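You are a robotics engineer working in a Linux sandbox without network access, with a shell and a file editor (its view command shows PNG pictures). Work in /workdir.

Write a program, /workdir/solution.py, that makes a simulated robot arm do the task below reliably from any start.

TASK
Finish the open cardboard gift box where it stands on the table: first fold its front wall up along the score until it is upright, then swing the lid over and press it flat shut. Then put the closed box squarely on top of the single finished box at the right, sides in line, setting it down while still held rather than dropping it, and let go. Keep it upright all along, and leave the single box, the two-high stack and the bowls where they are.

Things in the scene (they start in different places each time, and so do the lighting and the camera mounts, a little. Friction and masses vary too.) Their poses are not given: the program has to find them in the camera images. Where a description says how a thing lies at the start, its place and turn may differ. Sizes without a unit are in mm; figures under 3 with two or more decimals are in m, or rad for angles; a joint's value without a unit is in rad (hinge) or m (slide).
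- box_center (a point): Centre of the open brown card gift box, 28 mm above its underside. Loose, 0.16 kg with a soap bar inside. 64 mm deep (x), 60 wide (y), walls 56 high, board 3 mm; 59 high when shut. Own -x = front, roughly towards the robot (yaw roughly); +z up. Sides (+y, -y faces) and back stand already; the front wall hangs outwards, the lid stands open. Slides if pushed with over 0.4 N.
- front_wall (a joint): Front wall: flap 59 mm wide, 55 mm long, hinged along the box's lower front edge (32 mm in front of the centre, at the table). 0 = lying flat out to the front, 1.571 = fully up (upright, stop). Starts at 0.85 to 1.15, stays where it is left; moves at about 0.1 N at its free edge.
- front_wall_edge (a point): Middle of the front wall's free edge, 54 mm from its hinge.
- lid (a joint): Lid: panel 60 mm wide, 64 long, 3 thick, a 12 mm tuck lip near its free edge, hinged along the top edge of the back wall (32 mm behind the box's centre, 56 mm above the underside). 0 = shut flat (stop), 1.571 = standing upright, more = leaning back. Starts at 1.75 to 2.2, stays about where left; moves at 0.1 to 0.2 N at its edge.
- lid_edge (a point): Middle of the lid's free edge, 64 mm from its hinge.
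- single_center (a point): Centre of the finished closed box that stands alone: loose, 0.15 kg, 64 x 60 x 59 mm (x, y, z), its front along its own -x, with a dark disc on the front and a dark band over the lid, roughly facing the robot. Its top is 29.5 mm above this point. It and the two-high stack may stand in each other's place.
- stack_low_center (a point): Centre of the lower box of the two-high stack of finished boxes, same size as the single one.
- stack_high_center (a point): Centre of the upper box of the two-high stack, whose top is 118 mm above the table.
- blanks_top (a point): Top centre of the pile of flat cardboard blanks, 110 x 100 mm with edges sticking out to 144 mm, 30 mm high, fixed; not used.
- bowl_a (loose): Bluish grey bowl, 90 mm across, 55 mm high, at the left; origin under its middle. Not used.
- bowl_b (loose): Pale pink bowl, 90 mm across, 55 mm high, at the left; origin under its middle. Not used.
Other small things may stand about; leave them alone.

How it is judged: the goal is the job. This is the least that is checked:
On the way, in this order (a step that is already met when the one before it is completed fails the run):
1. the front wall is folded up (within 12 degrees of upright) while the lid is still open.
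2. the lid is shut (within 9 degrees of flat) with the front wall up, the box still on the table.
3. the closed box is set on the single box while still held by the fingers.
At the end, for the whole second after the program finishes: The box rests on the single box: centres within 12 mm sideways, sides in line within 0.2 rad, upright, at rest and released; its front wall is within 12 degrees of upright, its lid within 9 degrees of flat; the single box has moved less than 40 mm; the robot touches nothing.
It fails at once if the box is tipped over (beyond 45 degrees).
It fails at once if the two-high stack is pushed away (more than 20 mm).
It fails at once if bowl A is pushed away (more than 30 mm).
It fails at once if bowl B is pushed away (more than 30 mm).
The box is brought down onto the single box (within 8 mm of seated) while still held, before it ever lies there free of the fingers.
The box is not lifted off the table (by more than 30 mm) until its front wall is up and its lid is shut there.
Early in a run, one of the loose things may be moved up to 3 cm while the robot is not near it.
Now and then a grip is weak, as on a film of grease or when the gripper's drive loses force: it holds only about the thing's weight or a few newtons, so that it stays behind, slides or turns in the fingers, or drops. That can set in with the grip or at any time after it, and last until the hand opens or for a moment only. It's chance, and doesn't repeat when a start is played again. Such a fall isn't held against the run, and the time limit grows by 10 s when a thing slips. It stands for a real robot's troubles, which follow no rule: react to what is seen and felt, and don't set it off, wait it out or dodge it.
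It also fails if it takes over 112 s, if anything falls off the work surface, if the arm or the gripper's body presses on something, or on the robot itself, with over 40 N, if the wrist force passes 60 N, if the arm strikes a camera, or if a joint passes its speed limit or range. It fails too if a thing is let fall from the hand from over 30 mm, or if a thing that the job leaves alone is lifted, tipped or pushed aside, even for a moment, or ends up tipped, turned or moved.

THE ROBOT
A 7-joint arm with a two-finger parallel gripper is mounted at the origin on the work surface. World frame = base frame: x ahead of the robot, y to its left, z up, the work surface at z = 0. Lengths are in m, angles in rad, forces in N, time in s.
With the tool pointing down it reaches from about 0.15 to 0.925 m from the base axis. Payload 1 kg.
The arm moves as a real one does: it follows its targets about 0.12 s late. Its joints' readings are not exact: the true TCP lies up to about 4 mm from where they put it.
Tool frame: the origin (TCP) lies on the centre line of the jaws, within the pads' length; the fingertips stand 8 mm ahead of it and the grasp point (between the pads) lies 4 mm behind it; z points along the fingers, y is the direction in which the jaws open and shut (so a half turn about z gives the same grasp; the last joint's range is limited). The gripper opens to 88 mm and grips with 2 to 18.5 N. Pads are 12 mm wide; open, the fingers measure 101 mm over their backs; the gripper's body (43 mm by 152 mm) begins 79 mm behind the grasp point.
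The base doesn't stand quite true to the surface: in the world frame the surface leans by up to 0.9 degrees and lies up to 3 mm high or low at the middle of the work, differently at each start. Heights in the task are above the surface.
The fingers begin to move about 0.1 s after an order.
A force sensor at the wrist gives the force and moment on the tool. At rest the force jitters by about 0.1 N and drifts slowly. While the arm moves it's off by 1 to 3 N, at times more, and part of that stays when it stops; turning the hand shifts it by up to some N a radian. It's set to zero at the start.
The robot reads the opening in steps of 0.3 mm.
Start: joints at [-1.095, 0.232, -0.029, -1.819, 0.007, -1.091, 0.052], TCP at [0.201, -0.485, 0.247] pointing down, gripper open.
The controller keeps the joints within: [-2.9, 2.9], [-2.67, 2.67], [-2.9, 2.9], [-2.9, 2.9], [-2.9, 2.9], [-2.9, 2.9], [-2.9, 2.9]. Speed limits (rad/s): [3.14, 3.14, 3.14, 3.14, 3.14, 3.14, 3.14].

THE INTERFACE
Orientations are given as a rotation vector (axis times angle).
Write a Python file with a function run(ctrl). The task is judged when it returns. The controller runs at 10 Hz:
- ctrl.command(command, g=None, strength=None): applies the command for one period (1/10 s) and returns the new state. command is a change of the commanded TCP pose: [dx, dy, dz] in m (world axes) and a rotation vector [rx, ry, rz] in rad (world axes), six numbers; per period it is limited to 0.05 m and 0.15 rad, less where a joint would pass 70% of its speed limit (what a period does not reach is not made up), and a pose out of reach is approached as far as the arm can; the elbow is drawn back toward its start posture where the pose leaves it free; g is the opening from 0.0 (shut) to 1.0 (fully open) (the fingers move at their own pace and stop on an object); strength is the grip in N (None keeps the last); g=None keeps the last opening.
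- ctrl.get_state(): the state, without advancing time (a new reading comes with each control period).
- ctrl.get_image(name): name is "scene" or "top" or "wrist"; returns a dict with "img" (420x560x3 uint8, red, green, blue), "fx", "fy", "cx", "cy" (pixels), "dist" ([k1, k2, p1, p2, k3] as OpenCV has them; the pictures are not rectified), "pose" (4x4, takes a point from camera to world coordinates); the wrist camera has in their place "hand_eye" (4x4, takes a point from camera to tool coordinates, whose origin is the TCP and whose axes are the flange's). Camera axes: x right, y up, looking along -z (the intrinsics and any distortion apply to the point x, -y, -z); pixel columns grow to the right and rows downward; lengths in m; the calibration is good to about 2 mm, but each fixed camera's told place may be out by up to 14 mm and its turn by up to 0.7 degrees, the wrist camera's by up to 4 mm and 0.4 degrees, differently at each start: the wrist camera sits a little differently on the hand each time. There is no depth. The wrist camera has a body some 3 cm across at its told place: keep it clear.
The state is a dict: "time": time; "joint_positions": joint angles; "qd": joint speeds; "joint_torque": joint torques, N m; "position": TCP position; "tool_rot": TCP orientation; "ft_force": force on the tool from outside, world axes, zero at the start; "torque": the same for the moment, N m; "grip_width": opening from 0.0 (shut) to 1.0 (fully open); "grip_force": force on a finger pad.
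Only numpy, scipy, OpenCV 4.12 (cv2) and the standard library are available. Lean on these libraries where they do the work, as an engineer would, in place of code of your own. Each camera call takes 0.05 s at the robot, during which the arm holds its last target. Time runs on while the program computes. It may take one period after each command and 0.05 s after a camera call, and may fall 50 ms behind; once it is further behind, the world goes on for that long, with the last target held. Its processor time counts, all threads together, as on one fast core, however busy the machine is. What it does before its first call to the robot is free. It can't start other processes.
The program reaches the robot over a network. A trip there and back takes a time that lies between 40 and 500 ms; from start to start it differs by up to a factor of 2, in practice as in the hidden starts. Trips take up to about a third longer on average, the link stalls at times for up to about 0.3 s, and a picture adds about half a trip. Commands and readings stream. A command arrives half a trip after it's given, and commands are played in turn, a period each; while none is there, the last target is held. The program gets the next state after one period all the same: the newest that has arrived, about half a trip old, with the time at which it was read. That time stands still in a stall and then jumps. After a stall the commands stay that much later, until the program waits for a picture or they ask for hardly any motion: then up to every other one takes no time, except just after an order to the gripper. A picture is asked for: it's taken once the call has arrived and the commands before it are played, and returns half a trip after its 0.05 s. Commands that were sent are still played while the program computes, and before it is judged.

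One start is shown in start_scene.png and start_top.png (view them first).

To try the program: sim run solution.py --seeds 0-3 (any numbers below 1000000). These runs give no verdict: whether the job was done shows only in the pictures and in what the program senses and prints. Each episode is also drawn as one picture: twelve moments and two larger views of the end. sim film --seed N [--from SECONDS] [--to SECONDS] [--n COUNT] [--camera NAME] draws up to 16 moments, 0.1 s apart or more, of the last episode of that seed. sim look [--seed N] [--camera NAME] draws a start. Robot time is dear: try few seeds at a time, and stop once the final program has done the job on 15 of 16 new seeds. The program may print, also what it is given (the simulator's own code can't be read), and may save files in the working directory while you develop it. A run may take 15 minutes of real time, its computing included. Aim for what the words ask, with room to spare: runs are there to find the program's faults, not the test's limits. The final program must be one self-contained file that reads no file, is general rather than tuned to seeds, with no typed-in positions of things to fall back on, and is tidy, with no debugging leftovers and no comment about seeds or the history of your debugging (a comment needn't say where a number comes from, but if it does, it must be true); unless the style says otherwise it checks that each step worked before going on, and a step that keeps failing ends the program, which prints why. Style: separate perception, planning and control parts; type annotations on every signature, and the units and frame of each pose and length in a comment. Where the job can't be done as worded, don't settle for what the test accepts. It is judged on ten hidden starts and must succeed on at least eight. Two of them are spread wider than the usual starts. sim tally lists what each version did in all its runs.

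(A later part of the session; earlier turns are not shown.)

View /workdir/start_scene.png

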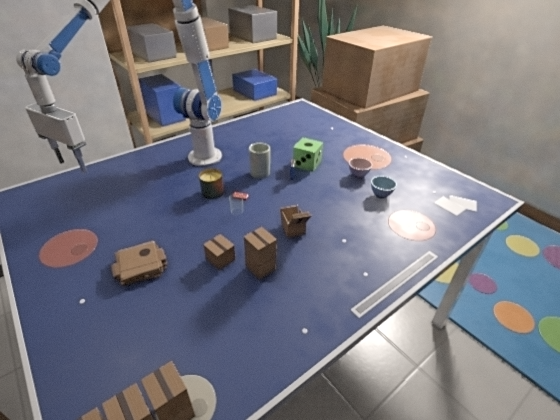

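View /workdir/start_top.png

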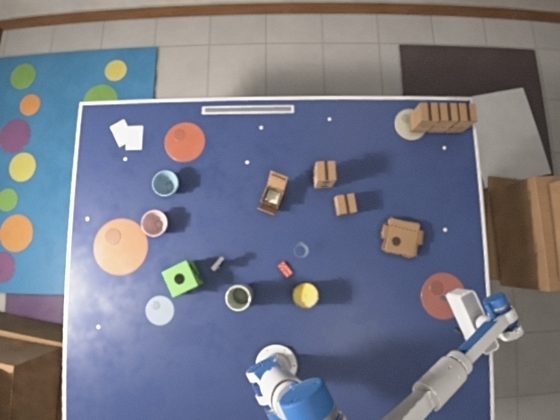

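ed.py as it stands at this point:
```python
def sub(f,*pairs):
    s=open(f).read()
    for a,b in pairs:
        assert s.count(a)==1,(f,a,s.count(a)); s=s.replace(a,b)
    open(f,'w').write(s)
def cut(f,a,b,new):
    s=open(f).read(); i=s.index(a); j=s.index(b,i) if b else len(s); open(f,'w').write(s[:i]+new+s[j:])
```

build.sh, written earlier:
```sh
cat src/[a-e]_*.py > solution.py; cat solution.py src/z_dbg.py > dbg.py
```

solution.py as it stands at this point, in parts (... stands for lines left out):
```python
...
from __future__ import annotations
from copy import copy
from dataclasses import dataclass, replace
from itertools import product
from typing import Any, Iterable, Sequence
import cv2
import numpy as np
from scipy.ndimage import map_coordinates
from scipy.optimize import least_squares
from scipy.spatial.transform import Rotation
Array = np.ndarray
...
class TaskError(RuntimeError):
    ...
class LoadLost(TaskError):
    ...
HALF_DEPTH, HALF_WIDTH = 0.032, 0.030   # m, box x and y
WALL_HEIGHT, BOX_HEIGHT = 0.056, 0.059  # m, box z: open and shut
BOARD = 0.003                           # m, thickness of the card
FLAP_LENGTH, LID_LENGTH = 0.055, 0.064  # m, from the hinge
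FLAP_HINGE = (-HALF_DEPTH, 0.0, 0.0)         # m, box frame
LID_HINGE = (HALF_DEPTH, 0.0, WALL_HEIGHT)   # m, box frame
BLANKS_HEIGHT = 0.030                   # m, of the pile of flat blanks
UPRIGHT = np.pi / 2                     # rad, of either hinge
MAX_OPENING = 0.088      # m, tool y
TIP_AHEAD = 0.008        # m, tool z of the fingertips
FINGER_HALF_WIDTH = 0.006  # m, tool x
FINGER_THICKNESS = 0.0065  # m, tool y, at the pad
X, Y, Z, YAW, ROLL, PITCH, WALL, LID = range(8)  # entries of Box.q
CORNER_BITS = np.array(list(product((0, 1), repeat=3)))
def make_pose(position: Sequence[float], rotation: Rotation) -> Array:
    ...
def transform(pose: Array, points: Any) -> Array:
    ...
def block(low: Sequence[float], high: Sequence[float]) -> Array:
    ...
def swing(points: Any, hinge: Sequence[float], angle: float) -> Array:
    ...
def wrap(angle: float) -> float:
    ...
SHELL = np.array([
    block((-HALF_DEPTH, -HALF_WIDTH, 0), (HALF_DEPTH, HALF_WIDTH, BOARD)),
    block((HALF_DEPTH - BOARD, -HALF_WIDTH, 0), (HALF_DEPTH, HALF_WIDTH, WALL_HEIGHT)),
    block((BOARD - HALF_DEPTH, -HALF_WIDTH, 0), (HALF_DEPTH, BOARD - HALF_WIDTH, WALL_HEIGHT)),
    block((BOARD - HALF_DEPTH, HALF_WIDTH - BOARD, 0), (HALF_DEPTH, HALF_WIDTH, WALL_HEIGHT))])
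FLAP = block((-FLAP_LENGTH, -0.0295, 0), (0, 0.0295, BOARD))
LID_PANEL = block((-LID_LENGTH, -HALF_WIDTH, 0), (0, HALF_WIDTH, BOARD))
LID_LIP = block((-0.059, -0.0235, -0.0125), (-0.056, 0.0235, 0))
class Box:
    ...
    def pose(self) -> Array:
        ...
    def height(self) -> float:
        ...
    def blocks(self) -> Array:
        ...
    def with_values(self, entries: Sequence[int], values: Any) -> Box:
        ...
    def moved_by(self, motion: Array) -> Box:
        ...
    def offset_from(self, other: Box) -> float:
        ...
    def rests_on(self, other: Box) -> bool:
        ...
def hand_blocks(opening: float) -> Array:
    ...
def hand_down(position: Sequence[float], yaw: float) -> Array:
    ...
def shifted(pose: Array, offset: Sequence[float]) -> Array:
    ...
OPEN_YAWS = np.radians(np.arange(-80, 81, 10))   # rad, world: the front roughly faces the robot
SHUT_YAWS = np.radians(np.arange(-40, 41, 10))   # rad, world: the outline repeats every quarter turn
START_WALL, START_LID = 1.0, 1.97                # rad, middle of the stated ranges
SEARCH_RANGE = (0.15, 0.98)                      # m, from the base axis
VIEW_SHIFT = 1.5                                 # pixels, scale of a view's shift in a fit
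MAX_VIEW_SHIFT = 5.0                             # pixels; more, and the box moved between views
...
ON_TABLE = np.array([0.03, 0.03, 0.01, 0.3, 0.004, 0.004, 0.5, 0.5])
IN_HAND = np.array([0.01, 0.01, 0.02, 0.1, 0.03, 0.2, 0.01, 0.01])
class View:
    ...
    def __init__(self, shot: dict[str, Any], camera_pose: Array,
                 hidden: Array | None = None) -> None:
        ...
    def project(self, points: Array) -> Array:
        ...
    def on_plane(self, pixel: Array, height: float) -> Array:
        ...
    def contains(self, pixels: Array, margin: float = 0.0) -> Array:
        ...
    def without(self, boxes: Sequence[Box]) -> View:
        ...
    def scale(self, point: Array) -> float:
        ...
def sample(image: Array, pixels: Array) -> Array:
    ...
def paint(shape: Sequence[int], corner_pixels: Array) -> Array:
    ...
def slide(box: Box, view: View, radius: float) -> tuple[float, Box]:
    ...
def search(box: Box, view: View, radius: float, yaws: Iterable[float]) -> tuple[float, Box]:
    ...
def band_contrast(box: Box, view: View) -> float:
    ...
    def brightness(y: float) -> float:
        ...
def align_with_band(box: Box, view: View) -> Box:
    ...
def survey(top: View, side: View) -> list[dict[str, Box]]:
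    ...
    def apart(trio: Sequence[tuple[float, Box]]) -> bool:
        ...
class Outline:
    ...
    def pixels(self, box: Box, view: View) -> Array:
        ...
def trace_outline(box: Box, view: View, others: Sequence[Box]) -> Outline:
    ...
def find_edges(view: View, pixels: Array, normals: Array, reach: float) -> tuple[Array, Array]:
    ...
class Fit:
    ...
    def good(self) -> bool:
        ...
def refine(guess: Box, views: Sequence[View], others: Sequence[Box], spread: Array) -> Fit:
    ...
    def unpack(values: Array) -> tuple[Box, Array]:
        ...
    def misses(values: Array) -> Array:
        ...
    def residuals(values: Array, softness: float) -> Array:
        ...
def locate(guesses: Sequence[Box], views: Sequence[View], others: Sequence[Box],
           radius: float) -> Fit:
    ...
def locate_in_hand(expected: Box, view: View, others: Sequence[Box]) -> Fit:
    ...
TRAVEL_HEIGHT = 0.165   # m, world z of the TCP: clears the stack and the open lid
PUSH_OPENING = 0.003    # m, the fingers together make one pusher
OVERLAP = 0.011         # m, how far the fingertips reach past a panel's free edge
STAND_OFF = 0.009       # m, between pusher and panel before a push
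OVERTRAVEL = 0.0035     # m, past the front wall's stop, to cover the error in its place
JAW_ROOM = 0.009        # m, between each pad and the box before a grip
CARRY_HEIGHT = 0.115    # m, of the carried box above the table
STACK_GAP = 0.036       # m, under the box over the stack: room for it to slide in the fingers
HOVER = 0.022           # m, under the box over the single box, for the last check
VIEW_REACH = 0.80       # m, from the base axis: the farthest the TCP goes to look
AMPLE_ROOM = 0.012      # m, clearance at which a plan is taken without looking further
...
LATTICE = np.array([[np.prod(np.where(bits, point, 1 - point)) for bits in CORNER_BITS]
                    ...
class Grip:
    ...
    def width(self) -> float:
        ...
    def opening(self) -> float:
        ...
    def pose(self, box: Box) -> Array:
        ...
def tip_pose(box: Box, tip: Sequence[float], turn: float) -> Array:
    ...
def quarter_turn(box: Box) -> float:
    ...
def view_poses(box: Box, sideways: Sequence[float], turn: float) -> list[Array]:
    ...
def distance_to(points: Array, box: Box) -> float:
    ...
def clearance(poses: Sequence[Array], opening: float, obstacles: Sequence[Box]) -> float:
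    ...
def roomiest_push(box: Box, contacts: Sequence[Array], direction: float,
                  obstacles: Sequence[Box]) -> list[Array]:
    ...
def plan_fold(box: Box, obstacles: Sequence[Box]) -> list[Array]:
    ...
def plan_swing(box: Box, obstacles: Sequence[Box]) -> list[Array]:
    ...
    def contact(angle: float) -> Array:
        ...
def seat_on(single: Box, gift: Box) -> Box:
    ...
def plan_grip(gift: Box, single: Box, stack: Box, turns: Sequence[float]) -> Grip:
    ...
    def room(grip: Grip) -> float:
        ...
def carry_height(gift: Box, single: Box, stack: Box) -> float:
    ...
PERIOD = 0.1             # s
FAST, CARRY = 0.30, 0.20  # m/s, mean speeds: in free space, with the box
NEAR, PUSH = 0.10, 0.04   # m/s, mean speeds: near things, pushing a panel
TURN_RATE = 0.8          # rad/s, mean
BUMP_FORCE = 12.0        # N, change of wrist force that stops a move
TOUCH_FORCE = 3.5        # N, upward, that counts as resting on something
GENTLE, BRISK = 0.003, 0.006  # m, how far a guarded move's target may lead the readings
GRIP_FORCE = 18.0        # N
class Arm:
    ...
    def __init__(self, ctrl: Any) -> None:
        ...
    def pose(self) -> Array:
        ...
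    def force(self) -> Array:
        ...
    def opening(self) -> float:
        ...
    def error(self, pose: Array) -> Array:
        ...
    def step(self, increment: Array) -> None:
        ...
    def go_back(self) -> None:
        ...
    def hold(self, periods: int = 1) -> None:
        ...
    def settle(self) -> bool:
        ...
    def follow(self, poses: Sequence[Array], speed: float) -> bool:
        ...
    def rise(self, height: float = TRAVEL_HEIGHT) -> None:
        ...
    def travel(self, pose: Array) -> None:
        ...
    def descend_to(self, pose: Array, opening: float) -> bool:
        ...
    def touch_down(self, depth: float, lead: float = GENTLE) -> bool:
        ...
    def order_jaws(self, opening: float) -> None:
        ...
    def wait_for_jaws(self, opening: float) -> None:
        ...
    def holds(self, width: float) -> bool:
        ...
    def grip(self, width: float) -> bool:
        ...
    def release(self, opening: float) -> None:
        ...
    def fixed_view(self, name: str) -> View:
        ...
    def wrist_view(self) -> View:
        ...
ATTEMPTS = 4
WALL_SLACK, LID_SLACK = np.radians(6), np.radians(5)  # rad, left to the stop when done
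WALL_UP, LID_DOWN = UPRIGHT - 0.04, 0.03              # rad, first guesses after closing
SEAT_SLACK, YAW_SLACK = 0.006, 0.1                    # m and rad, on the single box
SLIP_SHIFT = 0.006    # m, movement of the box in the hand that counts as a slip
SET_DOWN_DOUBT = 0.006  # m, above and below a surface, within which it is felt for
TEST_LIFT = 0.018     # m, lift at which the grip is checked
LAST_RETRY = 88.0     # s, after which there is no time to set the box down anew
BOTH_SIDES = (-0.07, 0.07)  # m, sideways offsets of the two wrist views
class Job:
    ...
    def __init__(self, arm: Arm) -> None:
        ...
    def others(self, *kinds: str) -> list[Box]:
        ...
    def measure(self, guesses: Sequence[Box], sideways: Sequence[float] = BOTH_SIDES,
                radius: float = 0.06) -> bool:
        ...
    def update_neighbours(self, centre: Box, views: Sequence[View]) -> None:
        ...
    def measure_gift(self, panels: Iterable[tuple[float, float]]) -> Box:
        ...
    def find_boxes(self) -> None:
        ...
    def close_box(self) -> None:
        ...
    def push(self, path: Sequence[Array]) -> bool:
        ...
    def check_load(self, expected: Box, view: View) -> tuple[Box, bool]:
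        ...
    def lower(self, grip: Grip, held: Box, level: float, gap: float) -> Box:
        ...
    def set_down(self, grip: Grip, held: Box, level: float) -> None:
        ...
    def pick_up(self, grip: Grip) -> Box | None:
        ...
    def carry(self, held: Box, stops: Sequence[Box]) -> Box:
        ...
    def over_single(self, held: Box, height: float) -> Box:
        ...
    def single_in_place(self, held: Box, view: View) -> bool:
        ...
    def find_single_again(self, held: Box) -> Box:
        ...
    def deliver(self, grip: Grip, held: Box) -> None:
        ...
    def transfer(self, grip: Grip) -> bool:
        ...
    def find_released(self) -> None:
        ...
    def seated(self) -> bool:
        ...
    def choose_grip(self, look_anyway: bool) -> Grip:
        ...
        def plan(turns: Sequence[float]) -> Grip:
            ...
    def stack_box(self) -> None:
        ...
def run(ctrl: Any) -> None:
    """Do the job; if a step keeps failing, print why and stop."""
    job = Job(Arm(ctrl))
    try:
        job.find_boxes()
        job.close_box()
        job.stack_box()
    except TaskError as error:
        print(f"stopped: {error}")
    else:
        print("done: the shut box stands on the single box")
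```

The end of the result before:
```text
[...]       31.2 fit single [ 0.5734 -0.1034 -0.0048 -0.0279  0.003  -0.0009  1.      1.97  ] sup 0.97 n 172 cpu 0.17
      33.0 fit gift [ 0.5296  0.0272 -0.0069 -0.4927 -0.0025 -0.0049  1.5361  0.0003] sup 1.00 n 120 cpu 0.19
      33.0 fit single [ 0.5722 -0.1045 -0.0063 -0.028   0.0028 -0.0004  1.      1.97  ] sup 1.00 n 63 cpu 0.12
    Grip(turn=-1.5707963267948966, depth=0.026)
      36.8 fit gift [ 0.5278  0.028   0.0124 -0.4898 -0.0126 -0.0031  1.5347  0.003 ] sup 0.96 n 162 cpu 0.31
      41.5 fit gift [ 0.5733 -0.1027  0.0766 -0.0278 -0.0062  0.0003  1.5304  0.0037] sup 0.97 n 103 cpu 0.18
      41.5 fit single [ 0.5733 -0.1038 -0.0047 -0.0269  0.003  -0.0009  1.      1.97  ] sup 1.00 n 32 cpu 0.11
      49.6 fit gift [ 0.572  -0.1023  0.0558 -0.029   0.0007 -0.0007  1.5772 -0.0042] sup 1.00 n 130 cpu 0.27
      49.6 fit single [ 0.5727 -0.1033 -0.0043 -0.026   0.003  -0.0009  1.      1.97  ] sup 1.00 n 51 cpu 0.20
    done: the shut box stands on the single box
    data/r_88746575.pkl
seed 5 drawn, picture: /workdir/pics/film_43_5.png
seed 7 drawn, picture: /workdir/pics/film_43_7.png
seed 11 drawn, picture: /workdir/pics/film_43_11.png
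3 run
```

```bash
cd /workdir; python3 - <<'E'
from ed import *
sub('src/e_task.py',('''        print("done: the shut box stands on the single box")
''','''        gift, single = job.boxes["gift"], job.boxes["single"]
        print(f"done: the shut box stands on the single box, {1000 * gift.offset_from(single):.1f} mm "
              f"off centre and {abs(wrap(gift.q[YAW] - single.q[YAW])):.3f} rad out of line")
'''))
E
sh build.sh; awk 'length>108{print FILENAME": "FNR": "length}' solution.py; wc -l solution.py; sed -n '/^# Planning/,$p' solution.py | head -c 29000
```

```text
solution.py: 131: 113
solution.py: 521: 109
solution.py: 646: 112
1046 solution.py
# Planning: tool poses (world) for looking, pushing, gripping and carrying
# ======================================================================================

TRAVEL_HEIGHT = 0.165   # m, world z of the TCP: clears the stack and the open lid
PUSH_OPENING = 0.003    # m, the fingers together make one pusher
OVERLAP = 0.011         # m, how far the fingertips reach past a panel's free edge
STAND_OFF = 0.009       # m, between pusher and panel before a push
OVERTRAVEL = 0.0035     # m, past the front wall's stop, to cover the error in its place
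JAW_ROOM = 0.009        # m, between each pad and the box before a grip
CARRY_HEIGHT = 0.115    # m, of the carried box above the table
STACK_GAP = 0.036       # m, under the box over the stack: room for it to slide in the fingers
HOVER = 0.022           # m, under the box over the single box, for the last check
VIEW_REACH = 0.80       # m, from the base axis: the farthest the TCP goes to look
AMPLE_ROOM = 0.012      # m, clearance at which a plan is taken without looking further
# Blends of a block's corners that spread points through it.
LATTICE = np.array([[np.prod(np.where(bits, point, 1 - point)) for bits in CORNER_BITS]
                    for point in np.array(list(product((0, 0.5, 1), np.linspace(0, 1, 9), (0, 0.5, 1))))])


@dataclass(frozen=True)
class Grip:
    """A way to hold the shut box."""
    turn: float   # rad, of the hand about the box's z; 0 grips the sides
    depth: float  # m, of the fingertips below the box's top

    @property
    def width(self) -> float:
        """Size of the box between the pads (m)."""
        return 2 * (HALF_DEPTH if self.turn else HALF_WIDTH)

    @property
    def opening(self) -> float:
        """Opening for getting on and off the box (m)."""
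        return self.width + 2 * JAW_ROOM

    def pose(self, box: Box) -> Array:
        """Tool pose (world) for this grip on the box."""
        return tip_pose(box, (0, 0, BOX_HEIGHT - self.depth), self.turn)


def tip_pose(box: Box, tip: Sequence[float], turn: float) -> Array:
    """Tool pose (world) with the fingertips at tip (m, box frame), turned by turn (rad)."""
    return hand_down(transform(box.pose, tip) + (0, 0, TIP_AHEAD), box.q[YAW] + turn)


def quarter_turn(box: Box) -> float:
    """Of the two quarter turns of the hand over the box (rad), the one that winds the wrist less."""
    return -float(np.copysign(np.pi / 2, wrap(box.q[YAW] - np.arctan2(box.q[Y], box.q[X]))))


def view_poses(box: Box, sideways: Sequence[float], turn: float) -> list[Array]:
    """Tool poses (world) that show the box above the fingers, from these offsets (m, to the
    hand's left), with the hand turned by turn (rad) against the box."""
    frame = make_pose(box.q[:3], Rotation.from_euler("Z", box.q[YAW] + turn))
    height = max(TRAVEL_HEIGHT, box.q[Z] + box.height + 0.085)
    places = [transform(frame, (-0.025, y, 0))[:2] for y in sideways]
    return [hand_down([*(place * min(1.0, VIEW_REACH / np.linalg.norm(place))), height], box.q[YAW] + turn)
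            for place in places]


def distance_to(points: Array, box: Box) -> float:
    """Least signed distance (m) from points (m, world) to a shut box."""
    local = transform(np.linalg.inv(box.pose), points) - (0, 0, box.height / 2)
    excess = np.abs(local) - (HALF_DEPTH, HALF_WIDTH, box.height / 2)
    return float(np.min(np.linalg.norm(np.maximum(excess, 0), axis=-1) + np.minimum(excess.max(axis=-1), 0)))


def clearance(poses: Sequence[Array], opening: float, obstacles: Sequence[Box]) -> float:
    """Room (m, at most AMPLE_ROOM) round the hand at these tool poses (world) and opening (m)."""
    hand = LATTICE @ hand_blocks(opening)
    points = np.array([transform(pose, hand) for pose in poses])
    return min([AMPLE_ROOM, *(distance_to(points, box) for box in obstacles)])


def roomiest_push(box: Box, contacts: Sequence[Array], direction: float,
                  obstacles: Sequence[Box]) -> list[Array]:
    """Tool poses (world) that lead the pusher's leading lower edge through contacts (m, box
    frame), pushing along direction (+-1, box x), placed and turned to keep clear of obstacles."""
    paths = []
    for side, turn in product((0.0, 0.014, -0.014), (0.0, np.pi / 4, -np.pi / 4, quarter_turn(box))):
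        lead = (FINGER_HALF_WIDTH * abs(np.cos(turn))
                + (FINGER_THICKNESS + PUSH_OPENING / 2) * abs(np.sin(turn)))
        path = [tip_pose(box, point + (-direction * lead, side, 0), turn) for point in contacts]
        paths.append((clearance(path[::2], PUSH_OPENING, obstacles), path))
        if paths[-1][0] >= AMPLE_ROOM:
            break
    return max(paths, key=lambda option: option[0])[1]


def plan_fold(box: Box, obstacles: Sequence[Box]) -> list[Array]:
    """Tool poses (world) that ride the front wall's free edge up to its stop and back off."""
    edge = (-FLAP_LENGTH, 0, 0)
    arc = [swing(edge, FLAP_HINGE, angle) - (0, 0, OVERLAP)
           for angle in np.linspace(box.q[WALL], UPRIGHT, 8)]
    contacts = [arc[0] - (STAND_OFF, 0, 0), *arc, arc[-1] + (OVERTRAVEL, 0, 0), arc[-1] - (STAND_OFF, 0, 0)]
    return roomiest_push(box, contacts, 1.0, obstacles)


def plan_swing(box: Box, obstacles: Sequence[Box]) -> list[Array]:
    """Tool poses (world) that swing the lid over until it is almost shut. While the lid leans
    back the side of the pusher drives its edge; after that the tip rides on its outer face."""
    def contact(angle: float) -> Array:
        if angle > UPRIGHT:
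            return swing((-LID_LENGTH, 0, BOARD), LID_HINGE, angle) - (0, 0, OVERLAP)
        return swing((OVERLAP - LID_LENGTH, 0, BOARD), LID_HINGE, angle)

    start = box.q[LID] if box.q[LID] > UPRIGHT else min(box.q[LID] + 0.25, UPRIGHT)
    arc = [contact(angle) for angle in np.linspace(start, 0.13, 17)]
    stand_off = STAND_OFF if start >= UPRIGHT else 0.0
    return roomiest_push(box, [arc[0] + (stand_off, 0, 0), *arc], -1.0, obstacles)


def seat_on(single: Box, gift: Box) -> Box:
    """The gift box as it should stand on the single box."""
    return gift.with_values(range(WALL), [*transform(single.pose, (0, 0, BOX_HEIGHT)), single.q[YAW], 0, 0])


def plan_grip(gift: Box, single: Box, stack: Box, turns: Sequence[float]) -> Grip:
    """The deepest grip, at one of these turns (rad), that leaves the hand room both where the
    box is and where it goes."""
    beside = [box for box in (single, stack) if not gift.rests_on(box)]
    grips = [Grip(turn, depth) for depth in (0.036, 0.026, 0.018) for turn in turns]

    def room(grip: Grip) -> float:
        return min(clearance([grip.pose(gift)], grip.opening, beside),
                   clearance([grip.pose(seat_on(single, gift))], grip.opening, [stack]))

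    return max(grips, key=room)


def carry_height(gift: Box, single: Box, stack: Box) -> float:
    """Height (m, world z) for the box's underside on the straight way to the single box: over
    any small things that stand about, and over the stack if it is in the way."""
    if gift.rests_on(single):
        return max(gift.q[Z], single.q[Z] + BOX_HEIGHT + HOVER)
    outline = LATTICE @ block((-HALF_DEPTH, -HALF_WIDTH, 0), (HALF_DEPTH, HALF_WIDTH, BOX_HEIGHT))
    way = [gift.with_values(range(WALL), values)
           for values in np.linspace(gift.q[:WALL], seat_on(single, gift).q[:WALL], 40)]
    room = distance_to(np.array([transform(box.pose, outline) for box in way]), stack)
    return max(gift.q[Z], stack.q[Z] + (CARRY_HEIGHT if room > 0.025 else stack.height + STACK_GAP))


# ======================================================================================
# Control: smooth and guarded moves over a link with delay
# ======================================================================================

PERIOD = 0.1             # s
FAST, CARRY = 0.30, 0.20  # m/s, mean speeds: in free space, with the box
NEAR, PUSH = 0.10, 0.04   # m/s, mean speeds: near things, pushing a panel
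TURN_RATE = 0.8          # rad/s, mean
BUMP_FORCE = 12.0        # N, change of wrist force that stops a move
TOUCH_FORCE = 3.5        # N, upward, that counts as resting on something
GENTLE, BRISK = 0.003, 0.006  # m, how far a guarded move's target may lead the readings
GRIP_FORCE = 18.0        # N


class Arm:
    """Keeps the commanded tool pose (world) and turns moves into increments."""

    def __init__(self, ctrl: Any) -> None:
        self.ctrl = ctrl
        self.state = ctrl.get_state()
        self.home = self.target = self.pose
        self.load_width = 0.0  # m, of what is gripped; 0 when nothing is

    @property
    def pose(self) -> Array:
        """Measured tool pose (world)."""
        return make_pose(self.state["position"], Rotation.from_rotvec(self.state["tool_rot"]))

    @property
    def force(self) -> Array:
        """Force on the tool (N, world)."""
        return np.asarray(self.state["ft_force"], float)

    @property
    def opening(self) -> float:
        """Measured opening (m)."""
        return float(self.state["grip_width"]) * MAX_OPENING

    def error(self, pose: Array) -> Array:
        """Increment from the commanded pose to a tool pose: m and rad, world axes."""
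        turn = Rotation.from_matrix(pose[:3, :3] @ self.target[:3, :3].T)
        return np.concatenate([pose[:3, 3] - self.target[:3, 3], turn.as_rotvec()])

    def step(self, increment: Array) -> None:
        """Command one period's increment (m and rad, world axes), and watch the load."""
        self.state = self.ctrl.command(increment)
        self.target = make_pose(self.target[:3, 3] + increment[:3],
                                Rotation.from_rotvec(increment[3:]) * Rotation.from_matrix(self.target[:3, :3]))
        if self.opening < self.load_width - 0.008:
            self.load_width = 0.0
            self.go_back()
            raise LoadLost("the box has fallen from the fingers")

    def go_back(self) -> None:
        """Return the target to the pose of the latest reading."""
        felt = self.pose
        while (size := np.linalg.norm(back := self.error(felt))) > 1e-6:
            self.step(back * min(1.0, 0.03 / size))

    def hold(self, periods: int = 1) -> None:
        """Keep the target for some periods."""
        for _ in range(periods):
            self.step(np.zeros(6))

    def settle(self) -> bool:
        """Wait until the readings show the arm at rest at its target; False if they never do."""
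        for _ in range(20):
            if np.linalg.norm(self.error(self.pose)[:3]) < 0.002 and np.abs(self.state["qd"]).max() < 0.02:
                return True
            self.hold()
        return False

    def follow(self, poses: Sequence[Array], speed: float) -> bool:
        """Go through tool poses (world) at a mean speed (m/s), easing in and out. On a bump,
        go back to where it was felt and return False."""
        knots = np.array([self.error(pose) for pose in (self.target, *poses)])
        legs = np.diff(knots, axis=0)
        times = np.cumsum([0, *np.maximum(np.linalg.norm(legs[:, :3], axis=1) / speed,
                                          np.linalg.norm(legs[:, 3:], axis=1) / TURN_RATE) + 1e-6])
        count = max(3, int(np.ceil(times[-1] / PERIOD)) + 1)
        phase = np.linspace(0, 1, count + 1)
        eased = times[-1] * phase ** 2 * (3 - 2 * phase)
        track = np.column_stack([np.interp(eased, times, column) for column in knots.T])
        unloaded = self.force
        for increment in np.diff(track, axis=0):
            self.step(increment)
            if np.linalg.norm(self.force) > np.linalg.norm(unloaded) + BUMP_FORCE:
                self.go_back()
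                return False
        return True

    def rise(self, height: float = TRAVEL_HEIGHT) -> None:
        """Go straight up to at least this TCP height (m, world z)."""
        if height > self.target[2, 3] + 0.001:
            self.follow([shifted(self.target, (0, 0, height - self.target[2, 3]))], 2 * NEAR)

    def travel(self, pose: Array) -> None:
        """Go to a tool pose (world) at or above the travel height."""
        self.rise()
        if not self.follow([pose], FAST):
            raise TaskError("the hand ran into something at travel height")

    def descend_to(self, pose: Array, opening: float) -> bool:
        """Come straight down on a tool pose (world) with this opening (m); False after a bump."""
        self.rise()
        self.order_jaws(opening)
        self.travel(shifted(pose, (0, 0, max(0.06, TRAVEL_HEIGHT - pose[2, 3]))))
        self.wait_for_jaws(opening)
        return self.follow([pose], NEAR)

    def touch_down(self, depth: float, lead: float = GENTLE) -> bool:
        """Creep down by at most depth (m) until something pushes back; True if it did. The
        target stays within lead (m) of the readings, which bounds the force whatever the delay."""
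        self.settle()
        unloaded = []
        for _ in range(3):
            self.hold()
            unloaded.append(self.force[2])
        floor = self.target[2, 3] - depth
        sag = self.pose[2, 3] - self.target[2, 3]
        pressed = 0
        for _ in range(20 + round(depth / 0.0002)):
            reached = self.pose[2, 3] - sag
            pressed = pressed + 1 if self.force[2] - np.mean(unloaded) > TOUCH_FORCE else 0
            if pressed == 3:
                self.step(np.array([0, 0, max(0.0, reached - self.target[2, 3] - 0.001), 0, 0, 0]))
                return True
            if reached < floor + 0.0005 and not pressed:
                break
            goal = self.target[2, 3] if pressed else max(floor, reached - lead)
            self.step(np.array([0, 0, np.clip(goal - self.target[2, 3], -lead / 3, 0.0), 0, 0, 0]))
        return False

    def order_jaws(self, opening: float) -> None:
        """Start the fingers toward an opening (m)."""
        self.load_width = 0.0
        self.state = self.ctrl.command(np.zeros(6), g=opening / MAX_OPENING, strength=GRIP_FORCE)

    def wait_for_jaws(self, opening: float) -> None:
        """Wait until the fingers stand at an opening (m)."""
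        for _ in range(40):
            if abs(self.opening - opening) < 0.003:
                return
            self.hold()
        raise TaskError(f"the fingers do not reach an opening of {1000 * opening:.0f} mm")

    def holds(self, width: float) -> bool:
        """Whether the fingers press firmly on something of this width (m)."""
        return abs(self.opening - width) < 0.005 and self.state["grip_force"] > GRIP_FORCE / 2

    def grip(self, width: float) -> bool:
        """Shut the fingers on something of this width (m); False if no firm grip comes of it."""
        self.order_jaws(0.0)
        for _ in range(20):
            self.hold()
            if self.holds(width):
                self.load_width = width
                return True
        return False

    def release(self, opening: float) -> None:
        """Open the fingers to an opening (m) and wait for them."""
        self.order_jaws(opening)
        self.wait_for_jaws(opening)

    def fixed_view(self, name: str) -> View:
        """A picture from a fixed camera."""
        shot = self.ctrl.get_image(name)
        return View(shot, np.asarray(shot["pose"]))

    def wrist_view(self) -> View:
        """A picture from the wrist camera, taken once the arm has come to rest."""
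        self.hold(3)
        shot = self.ctrl.get_image("wrist")
        self.state = self.ctrl.get_state()
        if not self.settle():
            self.target = self.pose
        return View(shot, self.pose @ shot["hand_eye"], transform(self.pose, hand_blocks(self.opening)))


# ======================================================================================
# The job: look, act, and look again to check
# ======================================================================================

ATTEMPTS = 4
WALL_SLACK, LID_SLACK = np.radians(6), np.radians(5)  # rad, left to the stop when done
WALL_UP, LID_DOWN = UPRIGHT - 0.04, 0.03              # rad, first guesses after closing
SEAT_SLACK, YAW_SLACK = 0.006, 0.1                    # m and rad, on the single box
SLIP_SHIFT = 0.006    # m, movement of the box in the hand that counts as a slip
SET_DOWN_DOUBT = 0.006  # m, above and below a surface, within which it is felt for
TEST_LIFT = 0.018     # m, lift at which the grip is checked
LAST_RETRY = 88.0     # s, after which there is no time to set the box down anew
BOTH_SIDES = (-0.07, 0.07)  # m, sideways offsets of the two wrist views


class Job:
    """The steps of the job, and what is known of the boxes (world frame)."""

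    def __init__(self, arm: Arm) -> None:
        self.arm = arm
        self.boxes: dict[str, Box] = {}
        self.view_turn = 0.0  # rad, of the hand against a box it looks at

    def others(self, *kinds: str) -> list[Box]:
        """The known boxes other than these."""
        return [box for kind, box in self.boxes.items() if kind not in kinds]

    def measure(self, guesses: Sequence[Box], sideways: Sequence[float] = BOTH_SIDES,
                radius: float = 0.06) -> bool:
        """Look at a box from these sideways offsets (m) and record it if it is found within
        radius (m) of a guess. A look that fails is repeated once from elsewhere."""
        arm, kind = self.arm, guesses[0].kind
        arm.rise()
        arm.order_jaws(MAX_OPENING)
        for offsets in (sideways, (0.05, -0.05)):
            poses, views = view_poses(guesses[0], offsets, self.view_turn), []
            for pose in sorted(poses, key=lambda option: np.linalg.norm(arm.error(option)[:3])):
                arm.travel(pose)
                views.append(arm.wrist_view())
            fit = locate(guesses, views, self.others(kind), radius)
            if fit.good:
                self.boxes[kind] = fit.box
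                self.update_neighbours(fit.box, views)
                return True
        return False

    def update_neighbours(self, centre: Box, views: Sequence[View]) -> None:
        """Record it if a finished box close to this one is seen to have moved."""
        for box in self.others("gift", centre.kind):
            showing = [view for view in views if view.contains(view.project(box.q[:3]), 40)]
            if showing and box.offset_from(centre) < 0.2:
                fit = refine(box, showing, self.others(box.kind), ON_TABLE)
                if centre.rests_on(box):
                    trusted = fit.support > 0.8 and fit.points > 20  # only its foot shows
                else:
                    fit = fit if fit.good else locate([box], showing, self.others(box.kind), 0.04)
                    trusted = fit.good
                if trusted and fit.box.offset_from(box) > 0.005:
                    self.boxes[box.kind] = fit.box

    def measure_gift(self, panels: Iterable[tuple[float, float]]) -> Box:
        """Measure the gift box, trying these angles (rad) of front wall and lid in turn."""
        if not self.measure([self.boxes["gift"].with_values((WALL, LID), pair) for pair in panels]):
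            raise TaskError("the wrist camera does not find the gift box where it was left")
        return self.boxes["gift"]

    def find_boxes(self) -> None:
        """Survey the table, and confirm each of the three boxes from close by."""
        for _ in range(2):
            layouts = survey(self.arm.fixed_view("top"), self.arm.fixed_view("scene"))
            for _ in range(2):
                if not layouts:
                    break
                self.boxes = {}
                for kind, sideways in (("stack", (0.0,)), ("single", (0.0,)), ("gift", BOTH_SIDES)):
                    rough = layouts[0][kind]
                    if not self.measure([rough], sideways):
                        layouts = [layout for layout in layouts if layout[kind].offset_from(rough) > 0.04]
                        break
                else:
                    return
            self.arm.travel(self.arm.home)
        raise TaskError("the open box, the single box and the stack were not all found")

    def close_box(self) -> None:
        """Fold the front wall up, then shut the lid, until both are seen to be done."""
        for _ in range(2 * ATTEMPTS):
            wall, lid = self.boxes["gift"].q[WALL:]
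            if wall < UPRIGHT - WALL_SLACK:
                self.push(plan_fold(self.boxes["gift"], self.others("gift")))
                self.measure_gift((angle, lid) for angle in (WALL_UP, 1.35, 1.15, wall))
            elif lid > LID_SLACK:
                if self.push(plan_swing(self.boxes["gift"], self.others("gift"))):
                    self.arm.touch_down(0.016)
                self.measure_gift((WALL_UP, angle) for angle in (LID_DOWN, 0.4, 0.9, 1.5, lid))
            else:
                return
        wall, lid = np.degrees(self.boxes["gift"].q[WALL:])
        raise TaskError(f"the box will not close: front wall at {wall:.0f}, lid at {lid:.0f} degrees")

    def push(self, path: Sequence[Array]) -> bool:
        """Lead the shut fingers along tool poses (world); False after a bump."""
        return self.arm.descend_to(path[0], PUSH_OPENING) and self.arm.follow(path[1:], PUSH)

    def check_load(self, expected: Box, view: View) -> tuple[Box, bool]:
        """Where the held box is in this wrist view, and whether it has stayed put between the
        pads. A shift along the jaws does not count: they centre the box as they shut."""
        fit = locate_in_hand(expected, view, self.others("gift"))
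        if fit.support < 0.6:
            return expected, False
        shifts = (fit.box.blocks() - expected.blocks()) @ self.arm.target[:3, (0, 2)]  # m, tool x and z
        return fit.box, bool(np.linalg.norm(shifts, axis=-1).mean() < SLIP_SHIFT)

    def lower(self, grip: Grip, held: Box, level: float, gap: float) -> Box:
        """Lower the held box to a gap (m) above a surface at level (m, world z); returns it as
        it then hangs. The stretch where the fingers would meet a fallen box is guarded."""
        arm, start = self.arm, self.arm.target
        above = held.blocks()[..., 2].min() - level
        free = max(0.0, above - max(gap, grip.depth + 0.003))
        clear = free < 0.001 or arm.follow([shifted(start, (0, 0, -free))], NEAR)
        if clear and above - free - gap > 0.001:
            arm.touch_down(above - free - gap, BRISK)
        return held.moved_by(arm.target @ np.linalg.inv(start))

    def set_down(self, grip: Grip, held: Box, level: float) -> None:
        """Lower the held box until it rests on a surface at level (m, world z), and let go."""
        held = self.lower(grip, held, level, SET_DOWN_DOUBT)
        self.arm.touch_down(max(0.0, held.blocks()[..., 2].min() - level) + SET_DOWN_DOUBT)
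        self.arm.release(grip.opening)
        self.boxes["gift"] = held.with_values((Z, ROLL, PITCH), (level, 0, 0))

    def pick_up(self, grip: Grip) -> Box | None:
        """Grip the box and lift it a little. Returns it as held, or None if it is back down."""
        arm, gift = self.arm, self.boxes["gift"]
        if not arm.descend_to(grip.pose(gift), grip.opening):
            print("the fingers met something on the way down")
            return None
        if not arm.grip(grip.width):
            print("no firm grip on the box")
            arm.release(grip.opening)
            return None
        arm.follow([shifted(arm.target, (0, 0, TEST_LIFT))], NEAR)
        held, steady = self.check_load(gift.with_values([Z], gift.q[Z] + TEST_LIFT), arm.wrist_view())
        if steady and arm.holds(grip.width):
            return held
        print("the grip is not sound: setting the box back down")
        self.set_down(grip, held, gift.q[Z])
        return None

    def carry(self, held: Box, stops: Sequence[Box]) -> Box:
        """Take the held box through the places and yaws of stops; returns it as it then hangs."""
        for stop in stops:
            turn = Rotation.from_euler("Z", wrap(stop.q[YAW] - held.q[YAW]))
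            motion = make_pose(stop.q[:3] - turn.apply(held.q[:3]), turn)
            if not self.arm.follow([motion @ self.arm.target], CARRY):
                raise TaskError("the carried box ran into something")
            held = held.moved_by(motion)
        return held

    def over_single(self, held: Box, height: float) -> Box:
        """The held box lined up over the single box, its underside at height (m, world z)."""
        return seat_on(self.boxes["single"], held).with_values([Z], height)

    def single_in_place(self, held: Box, view: View) -> bool:
        """Whether the strip of the single box that shows past the held box is where it should be."""
        single = self.boxes["single"]
        fit = refine(single, [view], [held, self.boxes["stack"]], ON_TABLE / 10)
        return fit.support > 0.4 and fit.box.offset_from(single) < SEAT_SLACK

    def find_single_again(self, held: Box) -> Box:
        """Draw the held box aside, measure the single box and come back; returns the held box."""
        stack = self.boxes["stack"]
        raised = held.with_values([Z], stack.q[Z] + stack.height + STACK_GAP)
        aside = raised.with_values((X, Y), held.q[:2] - 0.07 * self.arm.target[:2, 0])
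        held = self.carry(held, [raised, aside])
        fit = locate([self.boxes["single"]], [self.arm.wrist_view()], [held, stack], 0.05)
        if fit.good:
            self.boxes["single"] = fit.box
        return self.carry(held, [self.over_single(held, raised.q[Z])])

    def deliver(self, grip: Grip, held: Box) -> None:
        """Carry the held box over the single box, check both, and set it down."""
        height = carry_height(held, self.boxes["single"], self.boxes["stack"])
        held = self.carry(held, [held.with_values([Z], height), self.over_single(held, height)])
        held = self.lower(grip, held, self.boxes["single"].q[Z] + BOX_HEIGHT, HOVER)
        view = self.arm.wrist_view()
        seen, steady = self.check_load(held, view)
        if not steady:
            print("the box has moved in the fingers")
            held = self.carry(seen, [self.over_single(seen, seen.q[Z])])
        elif not self.single_in_place(held, view):
            print("the single box is not where it was: looking again")
            held = self.find_single_again(held)
        self.set_down(grip, held, self.boxes["single"].q[Z] + BOX_HEIGHT)

    def transfer(self, grip: Grip) -> bool:
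        """One try at moving the box onto the single box, after which it is measured again.
        True if it was set down there while held."""
        arm = self.arm
        try:
            held = self.pick_up(grip)
            if held is not None:
                self.deliver(grip, held)
        except LoadLost:
            print("the box has fallen from the fingers")
            held = None
            x, y, z = arm.target[:3, 3]
            yaw = wrap(np.arctan2(arm.target[1, 0], arm.target[0, 0]) - grip.turn)
            self.boxes["gift"] = self.boxes["gift"].with_values((X, Y, YAW), (x, y, yaw))
            arm.order_jaws(grip.opening)
            arm.rise(z + 0.04)
        self.find_released()
        return held is not None

    def find_released(self) -> None:
        """Measure the box near where it left the hand, on whatever it may have come to rest."""
        gift, table = self.boxes["gift"], self.boxes["single"].q[Z]
        tops = [box.q[Z] + box.height for box in self.others("gift") if gift.offset_from(box) < 0.055]
        guesses = [gift.with_values((Z, ROLL, PITCH, WALL, LID), (level, 0, 0, WALL_UP, lid))
                   for lid in (LID_DOWN, 0.4) for level in (*tops, table, table + BLANKS_HEIGHT)]
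        if not self.measure(guesses, radius=0.08):
            raise TaskError("the box is not to be seen standing near where it left the hand")

    def seated(self) -> bool:
        """Whether the gift box stands squarely on the single box."""
        gift, single = self.boxes["gift"], self.boxes["single"]
        return (gift.rests_on(single) and gift.offset_from(single) < SEAT_SLACK
                and abs(wrap(gift.q[YAW] - single.q[YAW])) < YAW_SLACK)

    def choose_grip(self, look_anyway: bool) -> Grip:
        """Plan the grip. Both boxes are measured with the hand turned as it is for that grip,
        so that the error in the camera's place on the hand cancels."""
        def plan(turns: Sequence[float]) -> Grip:
            return plan_grip(self.boxes["gift"], self.boxes["single"], self.boxes["stack"], turns)

        turn = plan((0.0, quarter_turn(self.boxes["single"]))).turn
        if look_anyway or turn != self.view_turn:
            self.view_turn = turn
            for kind, sideways in (("single", BOTH_SIDES), ("gift", BOTH_SIDES[:1])):
                if not self.measure([self.boxes[kind]], sideways):
                    raise TaskError(f"the wrist camera does not find the {kind} box where it was")
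        return plan([turn])

    def stack_box(self) -> None:
        """Set the shut box on the single box, trying again until it is seen to sit sq
```

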